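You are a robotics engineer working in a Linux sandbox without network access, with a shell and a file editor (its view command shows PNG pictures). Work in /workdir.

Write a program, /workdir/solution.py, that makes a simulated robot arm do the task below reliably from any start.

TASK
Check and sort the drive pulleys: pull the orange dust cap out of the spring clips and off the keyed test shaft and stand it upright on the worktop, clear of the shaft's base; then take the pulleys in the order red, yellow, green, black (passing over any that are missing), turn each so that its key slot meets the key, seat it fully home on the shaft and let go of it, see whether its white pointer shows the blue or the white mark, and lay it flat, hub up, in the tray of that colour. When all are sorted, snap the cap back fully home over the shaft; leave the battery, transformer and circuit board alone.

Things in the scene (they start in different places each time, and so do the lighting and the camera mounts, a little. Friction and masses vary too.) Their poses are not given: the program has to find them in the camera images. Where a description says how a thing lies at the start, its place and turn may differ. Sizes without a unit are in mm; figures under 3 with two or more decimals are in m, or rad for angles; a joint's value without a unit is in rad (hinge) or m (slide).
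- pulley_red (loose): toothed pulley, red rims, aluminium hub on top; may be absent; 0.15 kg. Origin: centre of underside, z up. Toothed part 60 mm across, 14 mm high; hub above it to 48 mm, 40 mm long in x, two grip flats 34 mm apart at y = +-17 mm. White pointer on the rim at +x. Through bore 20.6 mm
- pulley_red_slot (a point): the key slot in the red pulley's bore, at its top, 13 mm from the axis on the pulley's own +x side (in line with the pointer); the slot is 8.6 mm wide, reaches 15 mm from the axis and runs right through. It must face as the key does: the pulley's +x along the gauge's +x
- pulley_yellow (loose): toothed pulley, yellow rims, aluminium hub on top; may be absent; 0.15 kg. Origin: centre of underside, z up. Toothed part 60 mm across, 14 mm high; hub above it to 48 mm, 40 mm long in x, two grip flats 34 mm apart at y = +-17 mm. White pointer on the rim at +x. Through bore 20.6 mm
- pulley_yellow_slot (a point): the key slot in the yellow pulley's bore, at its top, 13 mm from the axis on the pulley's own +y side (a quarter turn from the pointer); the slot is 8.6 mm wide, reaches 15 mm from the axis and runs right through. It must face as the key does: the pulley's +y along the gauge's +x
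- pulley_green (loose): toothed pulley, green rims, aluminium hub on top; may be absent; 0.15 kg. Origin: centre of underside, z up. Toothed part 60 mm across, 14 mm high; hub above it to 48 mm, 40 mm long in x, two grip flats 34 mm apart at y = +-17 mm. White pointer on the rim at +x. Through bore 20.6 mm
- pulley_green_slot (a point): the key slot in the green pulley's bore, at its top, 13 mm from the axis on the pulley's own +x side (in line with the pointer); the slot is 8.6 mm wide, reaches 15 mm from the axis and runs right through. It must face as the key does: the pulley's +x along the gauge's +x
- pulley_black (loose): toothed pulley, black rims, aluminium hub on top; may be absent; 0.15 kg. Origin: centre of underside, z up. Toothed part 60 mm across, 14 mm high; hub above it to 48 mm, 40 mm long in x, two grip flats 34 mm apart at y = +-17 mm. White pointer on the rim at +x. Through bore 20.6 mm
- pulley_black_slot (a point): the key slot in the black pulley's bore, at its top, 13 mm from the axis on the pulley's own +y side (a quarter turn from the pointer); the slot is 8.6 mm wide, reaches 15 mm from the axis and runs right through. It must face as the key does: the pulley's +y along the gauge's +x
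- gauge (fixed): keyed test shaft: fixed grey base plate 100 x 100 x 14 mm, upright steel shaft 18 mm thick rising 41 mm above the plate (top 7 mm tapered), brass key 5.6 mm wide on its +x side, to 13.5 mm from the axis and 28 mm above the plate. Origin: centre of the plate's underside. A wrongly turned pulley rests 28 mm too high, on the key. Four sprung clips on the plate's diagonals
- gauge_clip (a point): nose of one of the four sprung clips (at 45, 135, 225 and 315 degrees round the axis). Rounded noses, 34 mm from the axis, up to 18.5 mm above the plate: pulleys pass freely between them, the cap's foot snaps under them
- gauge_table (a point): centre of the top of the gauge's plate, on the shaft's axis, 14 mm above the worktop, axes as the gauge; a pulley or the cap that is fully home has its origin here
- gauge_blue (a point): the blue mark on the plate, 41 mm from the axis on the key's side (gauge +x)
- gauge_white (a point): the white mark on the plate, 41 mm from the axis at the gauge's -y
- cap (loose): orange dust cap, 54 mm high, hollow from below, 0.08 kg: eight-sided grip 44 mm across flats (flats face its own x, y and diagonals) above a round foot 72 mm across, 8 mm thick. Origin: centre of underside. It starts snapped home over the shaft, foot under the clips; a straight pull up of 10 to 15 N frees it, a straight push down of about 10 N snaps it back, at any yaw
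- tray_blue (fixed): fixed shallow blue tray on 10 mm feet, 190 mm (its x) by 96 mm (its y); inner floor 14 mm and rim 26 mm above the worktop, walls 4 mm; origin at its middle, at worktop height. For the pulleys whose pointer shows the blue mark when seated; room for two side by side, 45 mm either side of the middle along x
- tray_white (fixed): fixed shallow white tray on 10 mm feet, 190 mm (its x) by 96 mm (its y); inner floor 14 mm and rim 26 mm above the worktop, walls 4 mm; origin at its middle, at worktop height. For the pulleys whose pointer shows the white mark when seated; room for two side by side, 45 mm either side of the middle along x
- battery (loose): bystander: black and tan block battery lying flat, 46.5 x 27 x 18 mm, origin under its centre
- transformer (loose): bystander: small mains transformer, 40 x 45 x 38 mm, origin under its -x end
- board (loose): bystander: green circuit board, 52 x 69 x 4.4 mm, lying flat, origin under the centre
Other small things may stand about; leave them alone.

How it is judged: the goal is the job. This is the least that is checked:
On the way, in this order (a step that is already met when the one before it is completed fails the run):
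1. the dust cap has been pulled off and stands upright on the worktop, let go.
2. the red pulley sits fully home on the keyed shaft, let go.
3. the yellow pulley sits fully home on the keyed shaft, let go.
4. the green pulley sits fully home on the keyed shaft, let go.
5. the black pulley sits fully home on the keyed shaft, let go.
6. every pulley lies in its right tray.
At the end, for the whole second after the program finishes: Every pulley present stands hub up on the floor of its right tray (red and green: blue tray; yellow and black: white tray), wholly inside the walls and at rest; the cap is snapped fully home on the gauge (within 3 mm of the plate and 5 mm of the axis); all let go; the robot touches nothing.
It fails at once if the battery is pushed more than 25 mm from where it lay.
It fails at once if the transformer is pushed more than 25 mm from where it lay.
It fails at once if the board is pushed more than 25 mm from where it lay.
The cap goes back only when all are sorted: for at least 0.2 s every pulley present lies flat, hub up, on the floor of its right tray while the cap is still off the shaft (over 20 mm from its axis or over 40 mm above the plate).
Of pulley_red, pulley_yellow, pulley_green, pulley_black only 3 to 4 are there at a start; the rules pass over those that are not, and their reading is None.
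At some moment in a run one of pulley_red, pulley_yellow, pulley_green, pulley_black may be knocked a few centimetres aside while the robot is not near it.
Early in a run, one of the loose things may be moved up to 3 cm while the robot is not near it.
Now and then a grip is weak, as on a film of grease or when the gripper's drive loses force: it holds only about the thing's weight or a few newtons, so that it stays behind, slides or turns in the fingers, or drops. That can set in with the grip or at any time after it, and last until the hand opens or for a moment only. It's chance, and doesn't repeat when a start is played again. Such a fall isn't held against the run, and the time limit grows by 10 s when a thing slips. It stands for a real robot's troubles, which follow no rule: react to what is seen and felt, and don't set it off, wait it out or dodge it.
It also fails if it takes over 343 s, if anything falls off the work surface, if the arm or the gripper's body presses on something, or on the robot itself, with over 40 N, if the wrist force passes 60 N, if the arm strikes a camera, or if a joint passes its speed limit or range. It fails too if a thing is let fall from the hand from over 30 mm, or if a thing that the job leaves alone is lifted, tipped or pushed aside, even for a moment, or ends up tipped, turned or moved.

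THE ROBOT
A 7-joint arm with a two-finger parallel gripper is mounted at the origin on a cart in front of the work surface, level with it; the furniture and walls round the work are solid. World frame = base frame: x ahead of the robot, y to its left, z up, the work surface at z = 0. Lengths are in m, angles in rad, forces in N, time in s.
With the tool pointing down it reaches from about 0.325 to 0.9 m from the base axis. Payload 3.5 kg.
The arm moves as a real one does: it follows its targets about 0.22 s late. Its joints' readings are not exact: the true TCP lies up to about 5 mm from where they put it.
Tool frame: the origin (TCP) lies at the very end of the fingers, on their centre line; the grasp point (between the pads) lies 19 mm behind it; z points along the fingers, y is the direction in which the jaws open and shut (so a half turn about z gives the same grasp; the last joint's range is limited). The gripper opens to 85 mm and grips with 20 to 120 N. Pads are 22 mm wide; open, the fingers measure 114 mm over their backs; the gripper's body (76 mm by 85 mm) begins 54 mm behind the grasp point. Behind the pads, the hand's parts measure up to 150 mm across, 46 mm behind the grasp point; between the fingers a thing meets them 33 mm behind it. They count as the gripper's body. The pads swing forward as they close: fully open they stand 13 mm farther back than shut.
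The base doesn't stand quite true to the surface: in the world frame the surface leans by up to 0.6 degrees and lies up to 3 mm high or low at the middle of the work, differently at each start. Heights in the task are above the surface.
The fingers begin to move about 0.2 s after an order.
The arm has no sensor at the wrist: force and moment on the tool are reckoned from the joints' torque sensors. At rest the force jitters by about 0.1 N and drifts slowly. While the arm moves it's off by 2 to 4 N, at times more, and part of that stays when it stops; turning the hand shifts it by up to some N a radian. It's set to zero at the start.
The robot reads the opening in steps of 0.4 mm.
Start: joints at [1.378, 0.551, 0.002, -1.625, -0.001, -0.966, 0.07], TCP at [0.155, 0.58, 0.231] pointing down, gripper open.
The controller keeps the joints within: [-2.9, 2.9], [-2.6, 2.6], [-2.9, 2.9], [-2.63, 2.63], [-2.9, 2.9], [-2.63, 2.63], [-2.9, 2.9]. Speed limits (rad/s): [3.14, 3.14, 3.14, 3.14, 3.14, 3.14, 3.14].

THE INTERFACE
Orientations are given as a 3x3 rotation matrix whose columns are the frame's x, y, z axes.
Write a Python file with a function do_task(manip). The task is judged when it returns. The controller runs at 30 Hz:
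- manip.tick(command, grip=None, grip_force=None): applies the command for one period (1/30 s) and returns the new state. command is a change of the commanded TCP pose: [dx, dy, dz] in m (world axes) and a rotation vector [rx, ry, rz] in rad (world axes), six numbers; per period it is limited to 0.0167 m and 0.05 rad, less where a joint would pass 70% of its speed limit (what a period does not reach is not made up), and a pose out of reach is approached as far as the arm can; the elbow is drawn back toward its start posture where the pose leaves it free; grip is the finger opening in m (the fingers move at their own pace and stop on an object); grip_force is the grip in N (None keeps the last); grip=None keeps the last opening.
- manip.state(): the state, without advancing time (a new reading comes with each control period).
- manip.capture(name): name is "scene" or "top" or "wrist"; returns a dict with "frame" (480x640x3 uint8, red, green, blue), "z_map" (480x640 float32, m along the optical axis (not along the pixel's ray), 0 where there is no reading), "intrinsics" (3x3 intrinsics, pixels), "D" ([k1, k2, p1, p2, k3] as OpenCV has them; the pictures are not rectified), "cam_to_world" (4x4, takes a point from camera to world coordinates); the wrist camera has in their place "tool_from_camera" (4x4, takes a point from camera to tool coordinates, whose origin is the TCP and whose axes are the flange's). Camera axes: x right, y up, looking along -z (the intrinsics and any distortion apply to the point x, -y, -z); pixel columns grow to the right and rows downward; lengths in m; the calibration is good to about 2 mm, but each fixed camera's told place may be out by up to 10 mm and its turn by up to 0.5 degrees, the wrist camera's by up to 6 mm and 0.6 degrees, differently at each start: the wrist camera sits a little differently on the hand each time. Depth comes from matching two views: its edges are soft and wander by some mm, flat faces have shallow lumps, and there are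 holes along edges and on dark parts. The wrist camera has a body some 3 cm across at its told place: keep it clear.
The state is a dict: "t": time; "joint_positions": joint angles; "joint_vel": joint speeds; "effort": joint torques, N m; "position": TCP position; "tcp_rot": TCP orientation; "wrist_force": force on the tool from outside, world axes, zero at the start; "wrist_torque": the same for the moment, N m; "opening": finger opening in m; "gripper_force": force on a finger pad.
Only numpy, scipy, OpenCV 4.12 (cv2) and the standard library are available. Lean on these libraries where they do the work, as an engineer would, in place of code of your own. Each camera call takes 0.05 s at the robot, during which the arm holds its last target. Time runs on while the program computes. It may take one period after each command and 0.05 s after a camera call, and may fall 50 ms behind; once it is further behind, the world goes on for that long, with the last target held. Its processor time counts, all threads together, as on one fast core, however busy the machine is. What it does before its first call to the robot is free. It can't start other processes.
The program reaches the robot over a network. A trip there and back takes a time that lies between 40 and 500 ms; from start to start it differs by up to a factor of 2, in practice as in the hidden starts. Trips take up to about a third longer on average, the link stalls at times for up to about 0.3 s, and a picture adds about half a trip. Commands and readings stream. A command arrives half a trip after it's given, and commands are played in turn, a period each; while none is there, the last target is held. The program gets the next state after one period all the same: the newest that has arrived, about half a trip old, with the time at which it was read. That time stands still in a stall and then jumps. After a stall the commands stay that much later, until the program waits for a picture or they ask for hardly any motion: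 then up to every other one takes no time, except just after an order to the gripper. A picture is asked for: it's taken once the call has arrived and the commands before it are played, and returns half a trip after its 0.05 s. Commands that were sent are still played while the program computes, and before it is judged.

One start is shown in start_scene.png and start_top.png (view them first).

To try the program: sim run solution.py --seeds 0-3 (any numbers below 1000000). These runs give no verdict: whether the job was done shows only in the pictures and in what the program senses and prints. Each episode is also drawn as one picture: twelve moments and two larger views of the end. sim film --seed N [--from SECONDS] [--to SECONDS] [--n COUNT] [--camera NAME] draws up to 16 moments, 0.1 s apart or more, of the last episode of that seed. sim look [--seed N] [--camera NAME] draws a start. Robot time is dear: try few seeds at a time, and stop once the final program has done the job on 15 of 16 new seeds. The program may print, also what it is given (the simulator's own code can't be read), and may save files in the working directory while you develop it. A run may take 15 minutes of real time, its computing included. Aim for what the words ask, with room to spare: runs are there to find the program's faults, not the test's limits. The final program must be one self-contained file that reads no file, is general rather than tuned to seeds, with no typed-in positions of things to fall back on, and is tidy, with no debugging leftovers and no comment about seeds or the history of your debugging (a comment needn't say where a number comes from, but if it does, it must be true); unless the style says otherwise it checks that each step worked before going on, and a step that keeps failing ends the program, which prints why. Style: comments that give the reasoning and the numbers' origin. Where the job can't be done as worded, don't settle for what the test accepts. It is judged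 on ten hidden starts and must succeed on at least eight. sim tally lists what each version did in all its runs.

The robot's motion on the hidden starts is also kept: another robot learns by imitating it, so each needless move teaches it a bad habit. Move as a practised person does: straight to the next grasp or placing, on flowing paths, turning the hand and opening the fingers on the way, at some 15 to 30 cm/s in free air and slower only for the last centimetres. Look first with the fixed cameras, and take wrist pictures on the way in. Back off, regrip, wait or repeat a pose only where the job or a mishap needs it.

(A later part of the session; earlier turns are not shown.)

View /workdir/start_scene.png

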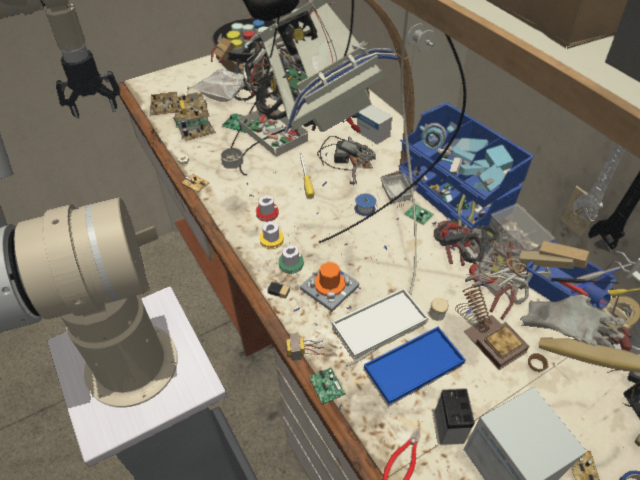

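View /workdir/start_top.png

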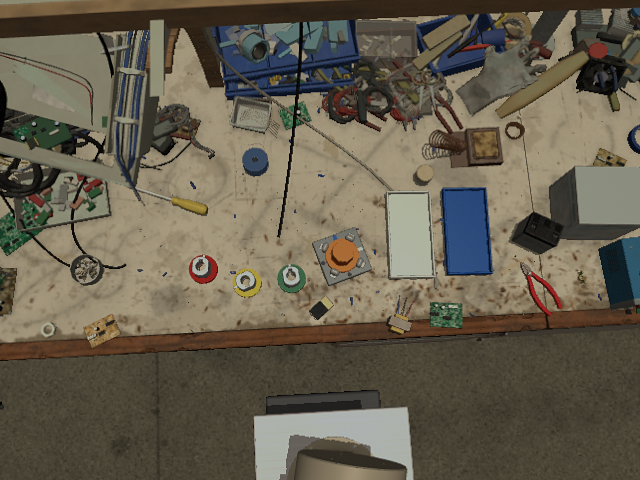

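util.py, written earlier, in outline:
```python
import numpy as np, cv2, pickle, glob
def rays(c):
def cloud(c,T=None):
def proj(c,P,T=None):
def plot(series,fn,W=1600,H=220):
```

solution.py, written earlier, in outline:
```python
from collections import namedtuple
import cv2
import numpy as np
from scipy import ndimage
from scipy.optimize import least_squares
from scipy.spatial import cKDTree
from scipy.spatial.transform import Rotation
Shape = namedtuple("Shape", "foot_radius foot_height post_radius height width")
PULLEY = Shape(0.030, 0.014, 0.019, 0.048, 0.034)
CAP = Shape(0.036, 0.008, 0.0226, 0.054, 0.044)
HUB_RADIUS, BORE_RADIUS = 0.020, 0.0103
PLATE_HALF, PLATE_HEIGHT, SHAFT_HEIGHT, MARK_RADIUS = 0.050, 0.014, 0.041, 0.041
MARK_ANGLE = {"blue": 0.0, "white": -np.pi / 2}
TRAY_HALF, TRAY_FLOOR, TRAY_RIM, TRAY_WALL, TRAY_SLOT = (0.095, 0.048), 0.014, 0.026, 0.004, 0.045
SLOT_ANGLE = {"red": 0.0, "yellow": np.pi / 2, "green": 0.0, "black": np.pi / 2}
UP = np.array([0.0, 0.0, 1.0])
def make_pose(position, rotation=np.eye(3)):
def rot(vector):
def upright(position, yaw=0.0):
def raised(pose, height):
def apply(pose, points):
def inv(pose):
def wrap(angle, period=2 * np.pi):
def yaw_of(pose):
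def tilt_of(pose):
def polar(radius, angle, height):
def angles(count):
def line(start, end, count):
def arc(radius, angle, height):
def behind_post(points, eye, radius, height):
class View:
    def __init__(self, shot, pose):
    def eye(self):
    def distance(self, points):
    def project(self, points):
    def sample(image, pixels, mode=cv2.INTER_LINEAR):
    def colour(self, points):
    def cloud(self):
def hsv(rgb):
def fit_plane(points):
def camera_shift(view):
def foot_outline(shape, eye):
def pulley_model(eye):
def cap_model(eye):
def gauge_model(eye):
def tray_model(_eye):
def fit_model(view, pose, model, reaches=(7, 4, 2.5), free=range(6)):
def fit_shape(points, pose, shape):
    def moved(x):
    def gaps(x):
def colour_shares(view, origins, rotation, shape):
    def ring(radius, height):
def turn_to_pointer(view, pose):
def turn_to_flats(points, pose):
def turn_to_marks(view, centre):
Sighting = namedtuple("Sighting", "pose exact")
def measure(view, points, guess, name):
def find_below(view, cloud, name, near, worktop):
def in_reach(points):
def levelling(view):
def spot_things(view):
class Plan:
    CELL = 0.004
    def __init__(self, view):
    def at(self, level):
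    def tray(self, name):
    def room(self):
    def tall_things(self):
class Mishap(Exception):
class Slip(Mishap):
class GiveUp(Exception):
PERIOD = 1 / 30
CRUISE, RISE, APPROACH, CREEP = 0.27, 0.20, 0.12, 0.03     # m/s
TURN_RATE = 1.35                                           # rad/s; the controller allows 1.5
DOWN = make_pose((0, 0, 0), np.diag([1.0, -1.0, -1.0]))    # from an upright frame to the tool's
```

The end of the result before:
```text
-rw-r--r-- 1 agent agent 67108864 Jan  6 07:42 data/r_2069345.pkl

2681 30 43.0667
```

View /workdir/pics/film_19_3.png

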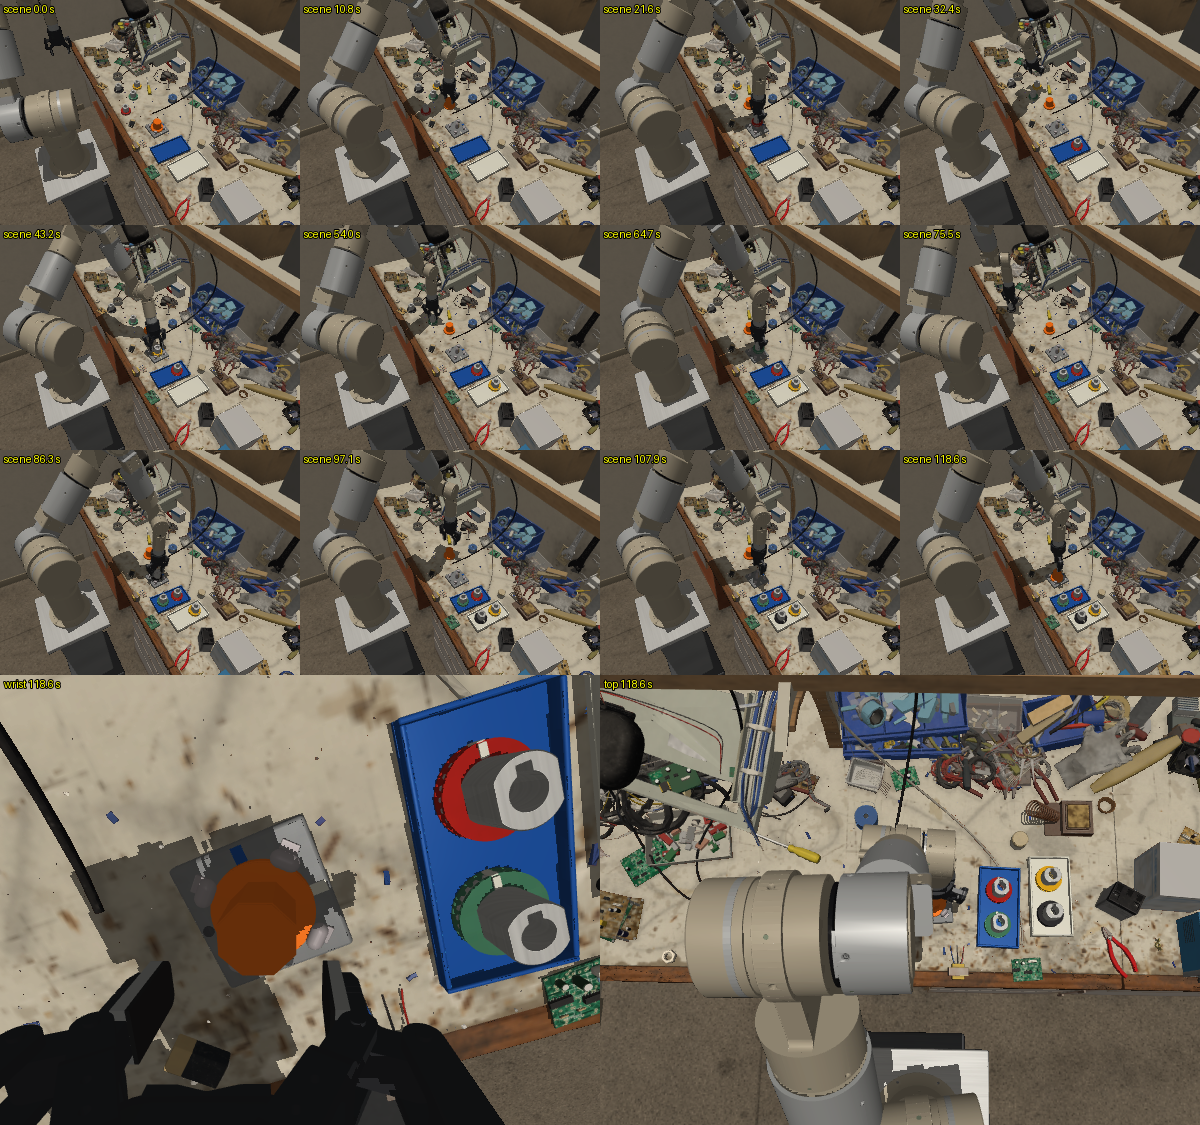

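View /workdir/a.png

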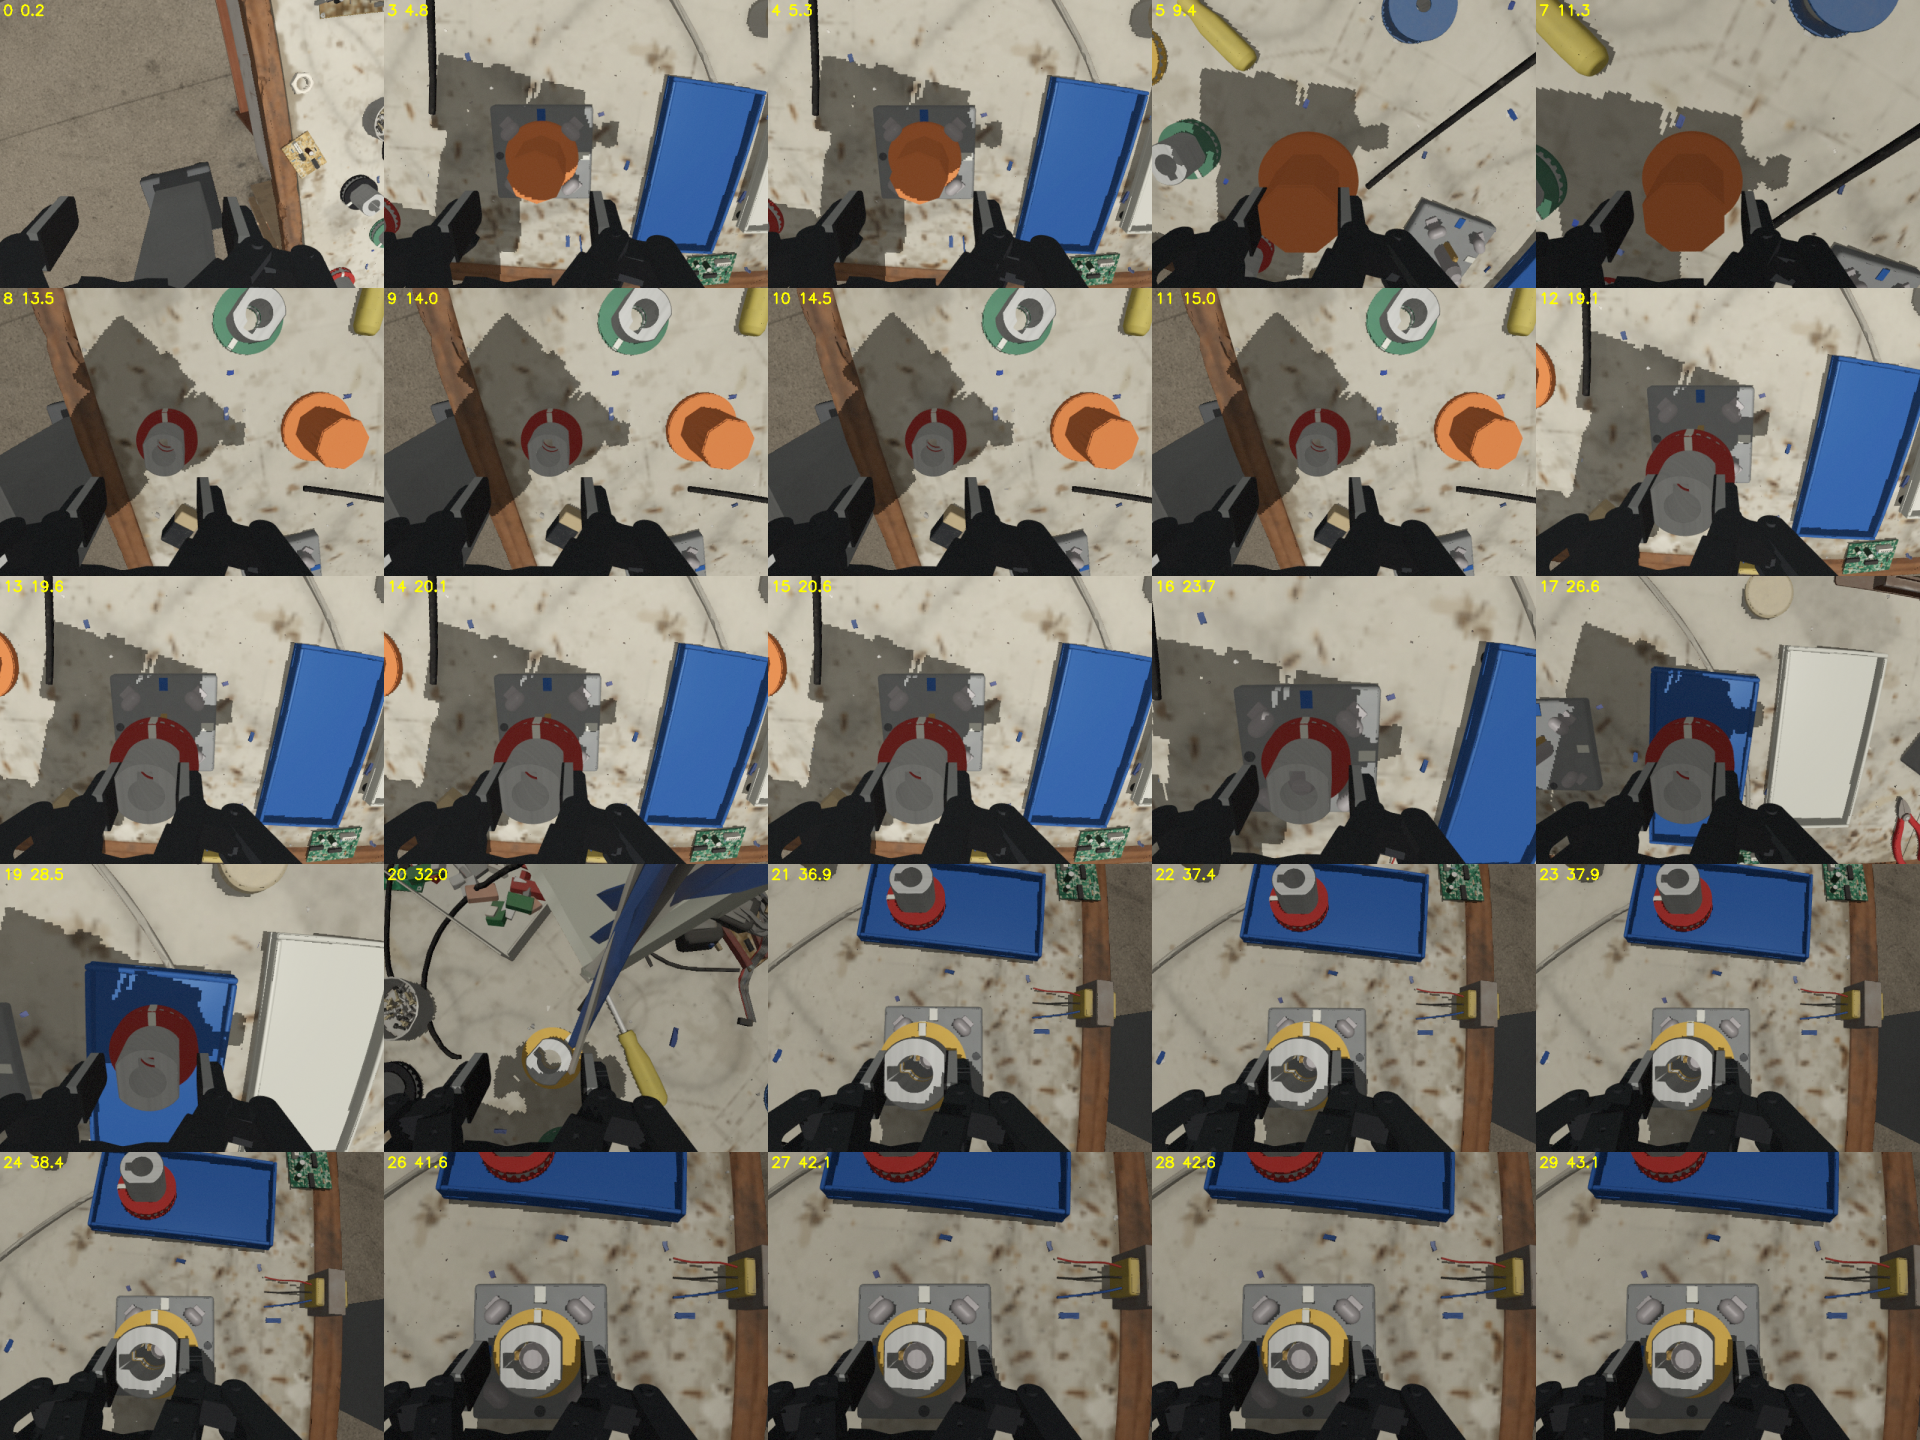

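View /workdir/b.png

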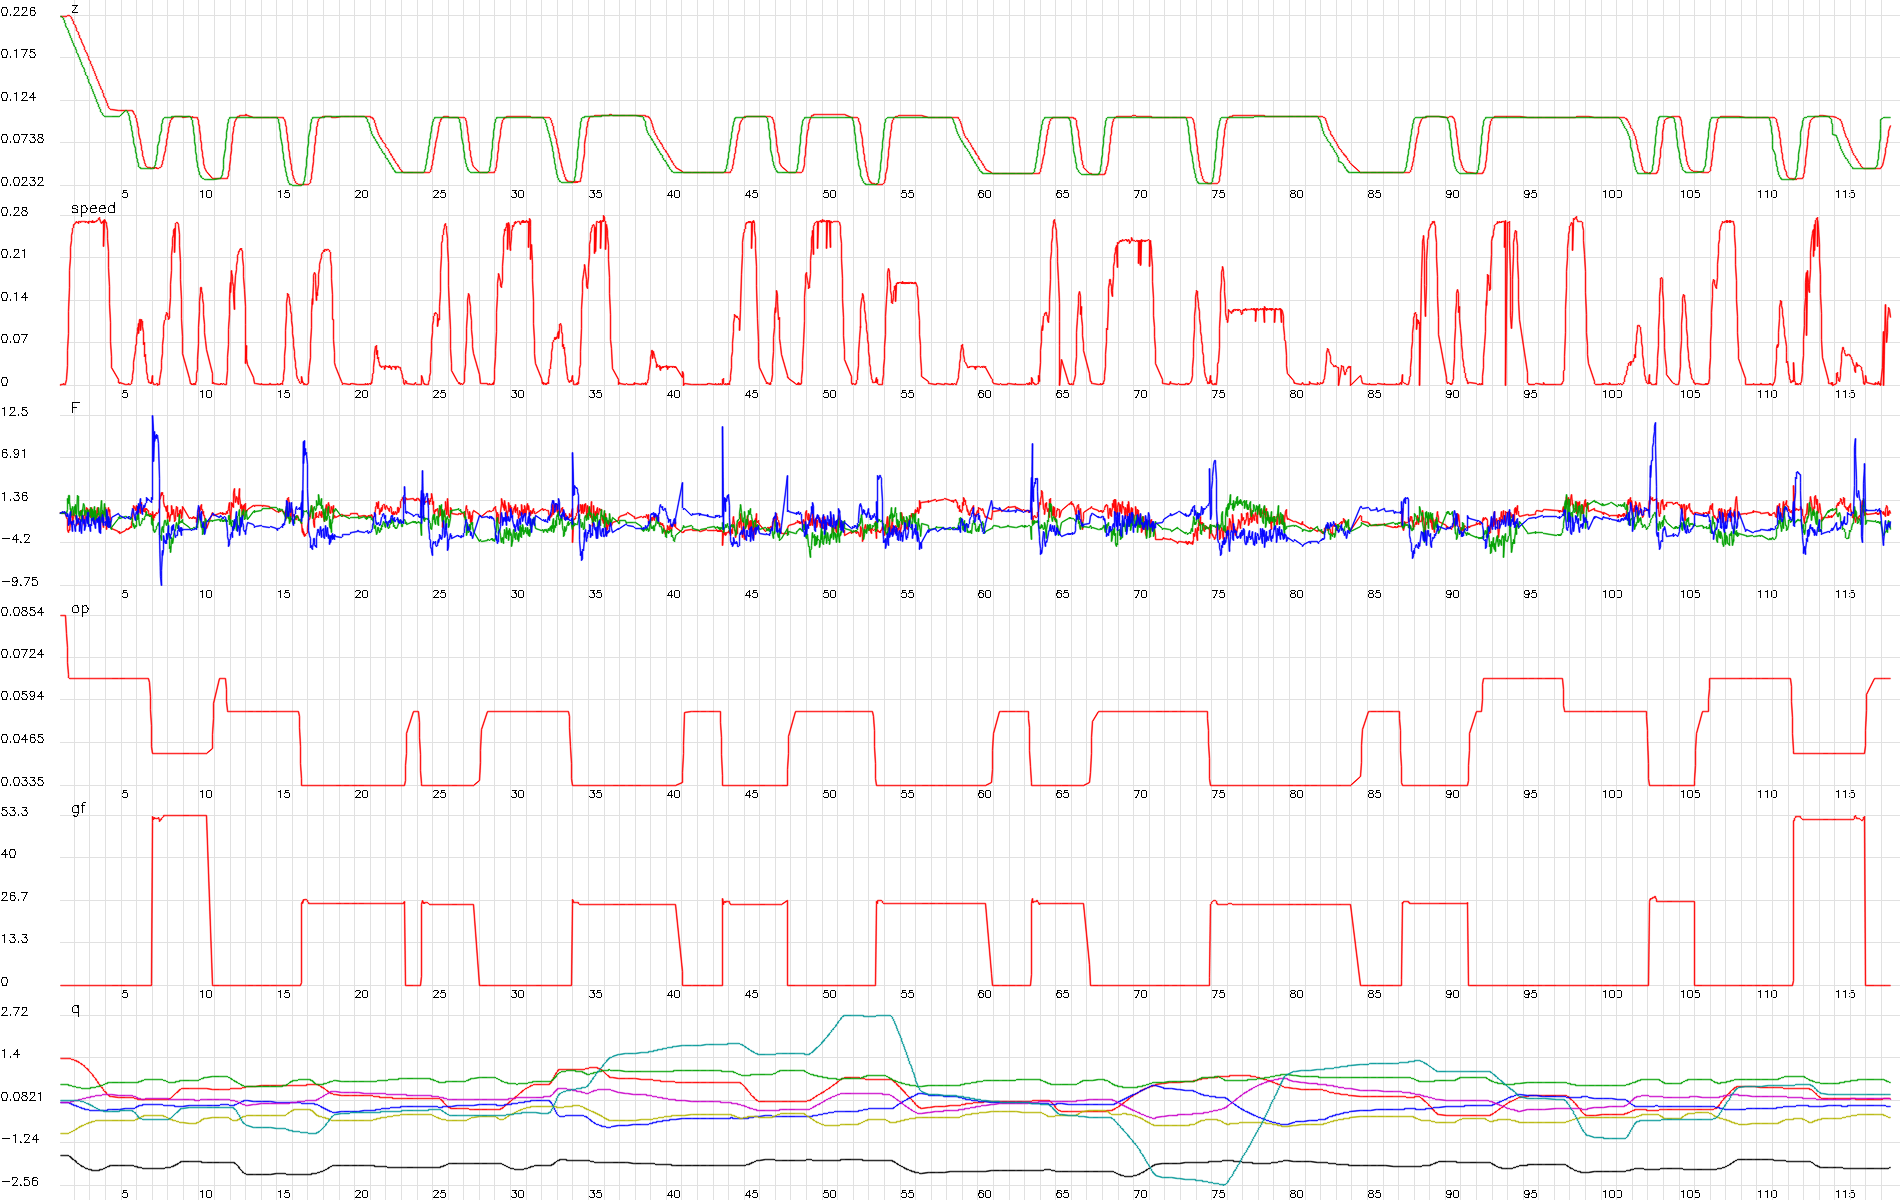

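```bash
cd /workdir; cat part1.py part2.py > solution.py; cat > v10.py <<'E'
from solution import *
import util
d=util.load('2069345');p=d['pics'][20];sh=np.array([-.0002,-.0006,.0034])
H=make_pose(p['state']['position'],p['state']['tcp_rot']);v=View(p,H@make_pose(sh)@p['tool_from_camera'])
print(hand_q(H,0),v.eye);cl=v.cloud();loc=apply(inv(H),cl)
for r in range(0,170,12):
    z=cl[r,150:260,2];k=np.nanargmax(z)+150;print(r*2,k*2,cl[r,k].round(3),loc[r,k].round(3))
for l in d['log']:
    if 32<l['t']<35 and round(l['t']*30)%8==0: print(round(l['t'],1),hand_q(make_pose(l['position'],l['tcp_rot']),0).round(3),l['wrist_force'].round(1))
t=d['pics'][2];tv=View(t,t['cam_to_world']);tv.pose=levelling(tv)@tv.pose;T=Plan(tv).tall_things().data
im=np.full((800,1600,3),255,np.uint8)
def put(P,c):
    for x,y,z in P:
        cv2.circle(im,(int((.6-y)*1600),int((.85-x)*1600)),1,c,-1)
        if .25<y<.42: cv2.circle(im,(int(800+(x-.4)*1600),int(790-z*1600)),1,c,-1)
put(T[T[:,1]>.1],(0,0,0));W=cl[(cl[...,2]>.08)&(loc[...,0]>.03)];put(W[::5],(0,0,255));put([H[:3,3],v.eye],(0,200,0))
cv2.imwrite('a.png',np.hstack([im,cv2.resize(p['frame'][:,160:560,::-1],(667,800))]))
E
python3 v10.py
```

View /workdir/a.png

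```text
[ 5.43770018e-01  3.58047232e-01  1.03943038e-01  7.66456373e-01
 -3.88755790e-04 -4.18727966e-01] [0.57245732 0.35384686 0.26484425]
0 506 [0.614 0.361 0.218] [ 0.095  0.047 -0.083]
24 512 [0.613 0.358 0.217] [ 0.092  0.048 -0.083]
48 518 [0.612 0.356 0.215] [ 0.089  0.049 -0.082]
72 424 [0.603 0.363 0.211] [ 0.086  0.038 -0.079]
96 394 [0.599 0.364 0.208] [ 0.083  0.034 -0.077]
120 412 [0.6   0.36  0.205] [ 0.079  0.038 -0.075]
144 394 [0.597 0.36  0.201] [ 0.076  0.035 -0.073]
168 388 [0.595 0.358 0.197] [ 0.071  0.035 -0.07 ]
192 360 [0.589 0.359 0.193] [ 0.067  0.031 -0.068]
216 352 [0.586 0.357 0.19 ] [ 0.062  0.03  -0.066]
240 348 [0.583 0.355 0.183] [ 0.056  0.03  -0.062]
264 340 [0.579 0.353 0.178] [ 0.05   0.028 -0.059]
288 332 [0.575 0.35  0.173] [ 0.043  0.027 -0.056]
312 326 [0.57  0.347 0.166] [ 0.035  0.026 -0.052]
336 318 [0.564 0.344 0.159] [ 0.027  0.024 -0.048]
32.2 [ 0.544  0.359  0.104  0.767 -0.    -0.419] [ 0.1 -2.6 -1.5]
32.3 [ 0.544  0.359  0.104  0.767 -0.    -0.419] [-0.  -2.6 -1.5]
32.5 [ 0.545  0.357  0.103  0.722  0.001 -0.419] [-0.9 -2.1 -0.7]
33.1 [ 0.544  0.357  0.065  0.161 -0.001 -0.411] [-0.7 -0.2  1.2]
33.3 [ 0.545  0.355  0.043  0.079 -0.002 -0.415] [ 0.3 -2.  -0.3]
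33.3 [ 0.545  0.355  0.042  0.076 -0.001 -0.416] [-0.1 -2.3 -0.3]
33.9 [ 0.547  0.353  0.027  0.064  0.001 -0.419] [-0.8 -1.5 -1.3]
33.9 [ 0.547  0.353  0.027  0.064  0.001 -0.419] [-0.8 -1.6 -1.2]
34.1 [ 0.547  0.353  0.027  0.064  0.    -0.42 ] [-1.2 -2.   3.2]
34.1 [ 0.547  0.353  0.027  0.064  0.    -0.42 ] [-1.1 -1.8  3. ]
34.6 [ 0.545  0.352  0.048  0.064 -0.002 -0.415] [-0.2 -1.6 -5.1]
34.7 [ 0.546  0.352  0.054  0.063 -0.001 -0.416] [-0.4 -2.6 -5.3]
34.9 [ 0.546  0.345  0.094  0.021  0.005 -0.423] [ 0.1 -0.9 -3.5]
35.0 [ 0.546  0.341  0.098  0.003  0.005 -0.423] [ 0.6 -0.5 -2.9]
```

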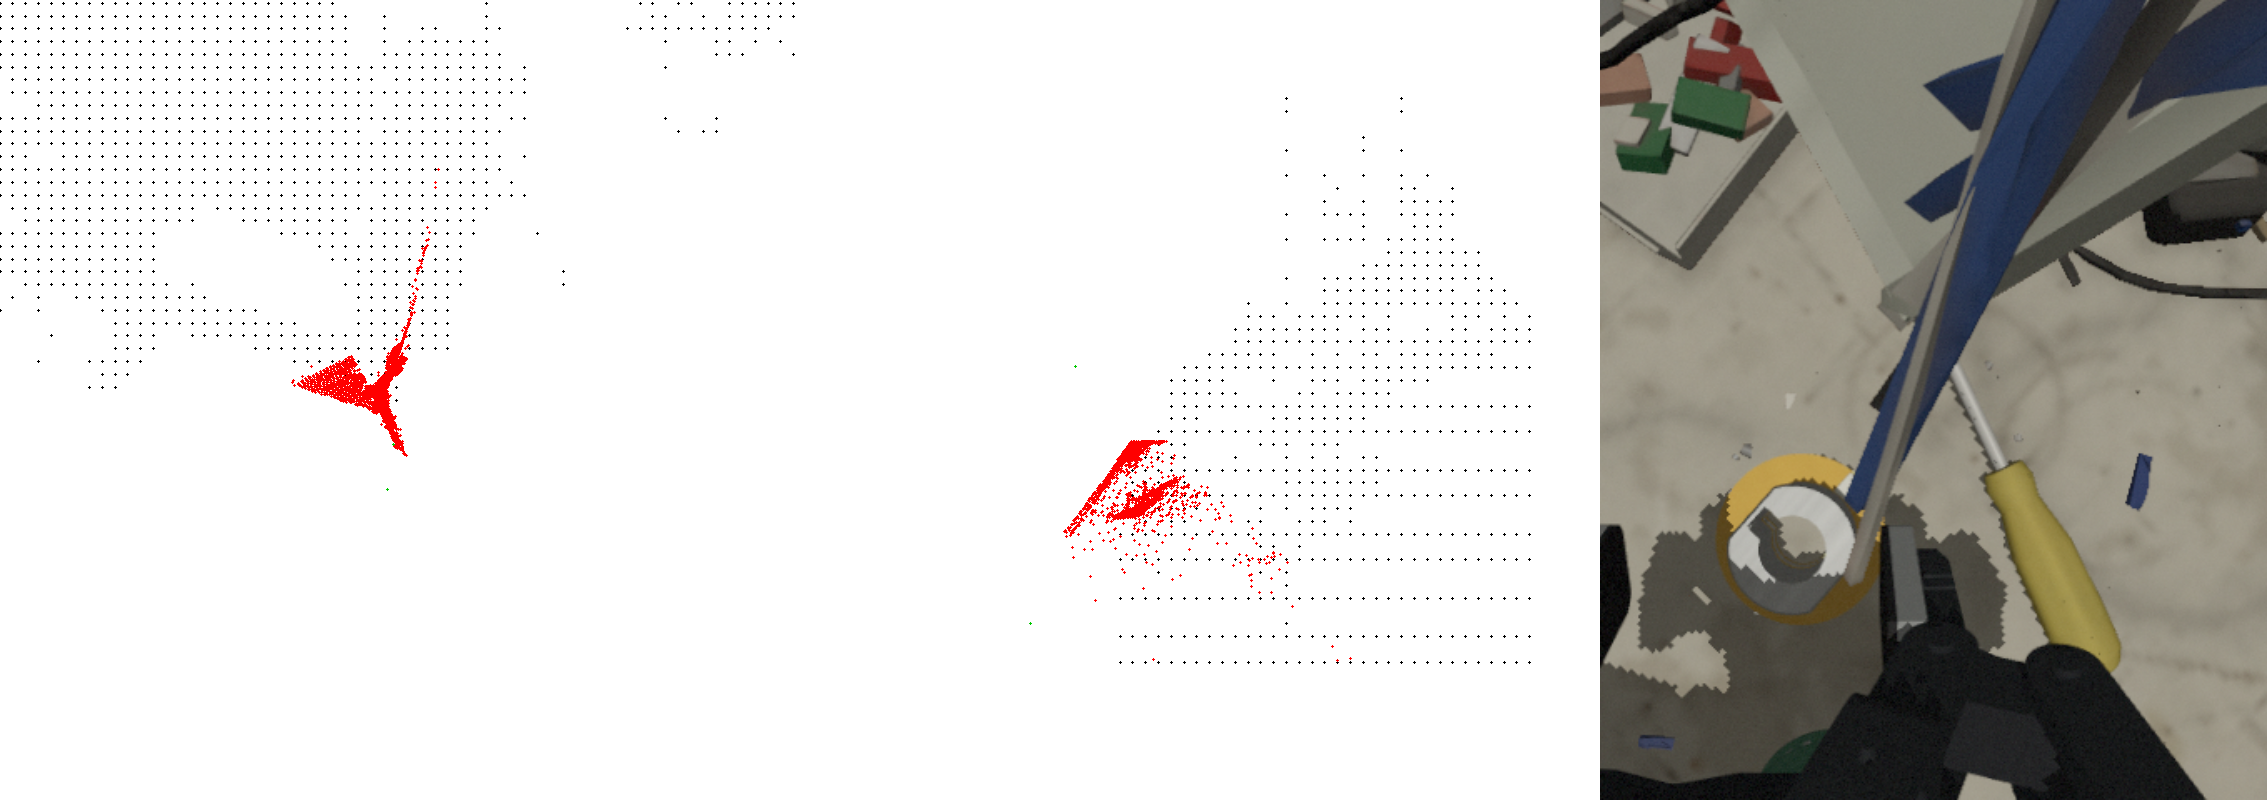

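```bash
cd /workdir; cat > v11.py <<'E'
from solution import *
import util
d=util.load('2069345');sh=np.array([-.0002,-.0006,.0034]);g=upright((.481,-.023,.0127),0.03)
for i in [3,4,12,13,14,15,16,21,22,23,24,26,27,28,29]:
    p=d['pics'][i];H=make_pose(p['state']['position'],p['state']['tcp_rot']);v=View(p,H@make_pose(sh)@p['tool_from_camera'])
    l=[l for l in d['log'] if l['t']<p['state']['t']][-1]
    g,m=fit_model(v,g,gauge_model,(10,6,3.5,2.5));s=''
    if i>4:
        loc=apply(inv(H),v.cloud());pts=apply(H,loc[(abs(loc[...,1])<.016)&(loc[...,2]>-.05)|(loc[...,2]>.002)])
        r=measure(v,pts,upright(H[:3,3]-.025*UP),'red' if i<20 else 'yellow');x=inv(g)@r.pose;h=inv(H)@r.pose
        s=f'rel {(x[:3,3]*1e3).round(2)} {np.degrees([yaw_of(x),tilt_of(x)]).round(1)} hand {(h[:3,3]*1e3).round(2)} {np.degrees(h[1,[0,2]]).round(2)}'
    print(i,((H[:3,3]-l['q'])*1e3).round(2),(g[:3,3]*1e3).round(2),np.degrees([yaw_of(g),tilt_of(g)]).round(2),round(m,2),s)
    if i in(15,16,24,29):
        k=5;c=v.project(g[:3,3]).astype(int);off=c-[150,125];im=cv2.resize(np.clip(p['frame'][off[1]:off[1]+160,off[0]:off[0]+300,::-1]*1.4,0,255).astype(np.uint8),None,fx=3.2,fy=3.2,interpolation=cv2.INTER_CUBIC)
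        for pose,mod in((g,gauge_model),(r.pose,pulley_model)):
            for u in v.project(apply(pose,mod(apply(inv(pose),v.eye))[0][:,:3])): cv2.circle(im,tuple(np.round((u-off+.5)*3.2-.5).astype(int).tolist()),1,(0,255,0),-1)
        globals().setdefault('ims',[]).append(im)
cv2.imwrite('a.png',np.vstack([np.hstack(ims[:2]),np.hstack(ims[2:])]))
for l in d['log']:
    if abs(l['t']-74.5)<.02 or abs(l['t']-53.5)<.02: print(hand_q(make_pose(l['position'],l['tcp_rot']),0),np.arctan2(l['position'][1],l['position'][0]),l['joint_positions'])
E
python3 v11.py
```

View /workdir/a.png

```text
3 [1.93 4.42 7.46] [482.86 -23.11  12.88] [3.85 0.65] 0.88 
4 [1.76 3.72 7.24] [481.68 -22.77  12.54] [3.88 0.67] 0.85 
12 [-0.14  0.4   0.18] [481.99 -23.35  12.48] [3.83 0.72] 0.77 rel [ 0.51  1.81 66.9 ] [0.8 1.1] hand [-0.13 -0.16 25.06] [-0.66  0.82]
13 [-0.07  0.09 -0.06] [481.78 -22.91  12.55] [4.01 0.61] 0.75 rel [ 0.52  1.   66.54] [0.5 0.9] hand [-0.15 -0.14 25.11] [-0.65  0.74]
14 [-0.01  0.07 -0.02] [481.83 -22.86  12.56] [3.99 0.7 ] 0.75 rel [ 0.56  1.03 66.4 ] [0.4 0.7] hand [-0.13 -0.15 25.29] [-0.45  0.62]
15 [-0.04  0.03 -0.02] [481.76 -22.92  12.5 ] [4.01 0.74] 0.78 rel [ 0.56  1.13 66.59] [0.4 0.6] hand [-0.1  -0.16 25.15] [-0.46  0.69]
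16 [ 0.01  0.01 -0.07] [482.45 -23.52  12.92] [3.83 0.55] 0.75 rel [-0.53  0.74  0.24] [0.6 1.5] hand [ 1.000e-02 -2.600e-01  2.457e+01] [-0.92  1.44]
21 [-0.04  1.24  0.22] [482.21 -24.72  11.98] [3.85 0.89] 0.94 rel [ 1.78  1.51 67.7 ] [-89.4   0.4] hand [-13.93  -0.49  22.22] [-0.48  1.6 ]
22 [-0.23  0.44 -0.13] [482.42 -23.98  12.18] [3.82 0.98] 0.91 rel [ 1.13  0.2  67.09] [-89.4   0.8] hand [-13.92  -0.45  22.31] [-0.48  1.47]
23 [-0.25  0.42 -0.14] [482.39 -23.95  12.1 ] [3.81 0.9 ] 0.9 rel [ 1.180e+00 -2.000e-02  6.718e+01] [-89.4   0.7] hand [-13.91  -0.47  22.29] [-0.48  1.51]
24 [-0.23  0.39 -0.12] [482.42 -24.02  12.24] [3.78 1.03] 0.87 rel [ 1.2   0.2  66.98] [-89.4   0.8] hand [-13.93  -0.46  22.37] [-0.44  1.44]
26 [ 0.05 -0.    0.01] [482.62 -24.8   12.89] [3.78 1.02] 0.87 rel [0.54 0.16 0.23] [-89.5   0.9] hand [-12.94  -1.07  21.77] [-0.88  2.32]
27 [0.01 0.04 0.01] [482.54 -24.76  12.93] [3.75 0.93] 0.86 rel [ 0.39 -0.01 -0.17] [-89.9   0.2] hand [-12.93  -0.9   22.17] [-0.52  1.7 ]
28 [0.03 0.01 0.03] [482.56 -24.81  12.87] [3.78 0.93] 0.86 rel [ 0.41  0.01 -0.01] [-89.9   0.4] hand [-12.9   -0.91  22.1 ] [-0.46  1.79]
29 [0.04 0.04 0.02] [482.58 -24.81  12.83] [3.78 0.98] 0.86 rel [0.46 0.07 0.11] [-89.7   0.8] hand [-12.9   -0.96  22.01] [-0.71  2.16]
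[ 4.77927732e-01  2.75219759e-01  2.42791877e-02 -2.34377749e+00
  6.11823500e-04  8.09120734e-04] 0.5224808163657888 [ 0.71250268  0.85027626 -0.18011208 -1.80375692  0.27782443 -0.51124062
  2.69340273]
[ 3.99366194e-01  4.46444773e-01  2.82706750e-02 -2.64581905e+00
 -3.45714236e-05 -1.16785012e-03] 0.8410016640337937 [ 0.74880203  0.78190151  0.23463805 -1.85425313 -0.3213892  -0.54336277
 -2.442402  ]
```

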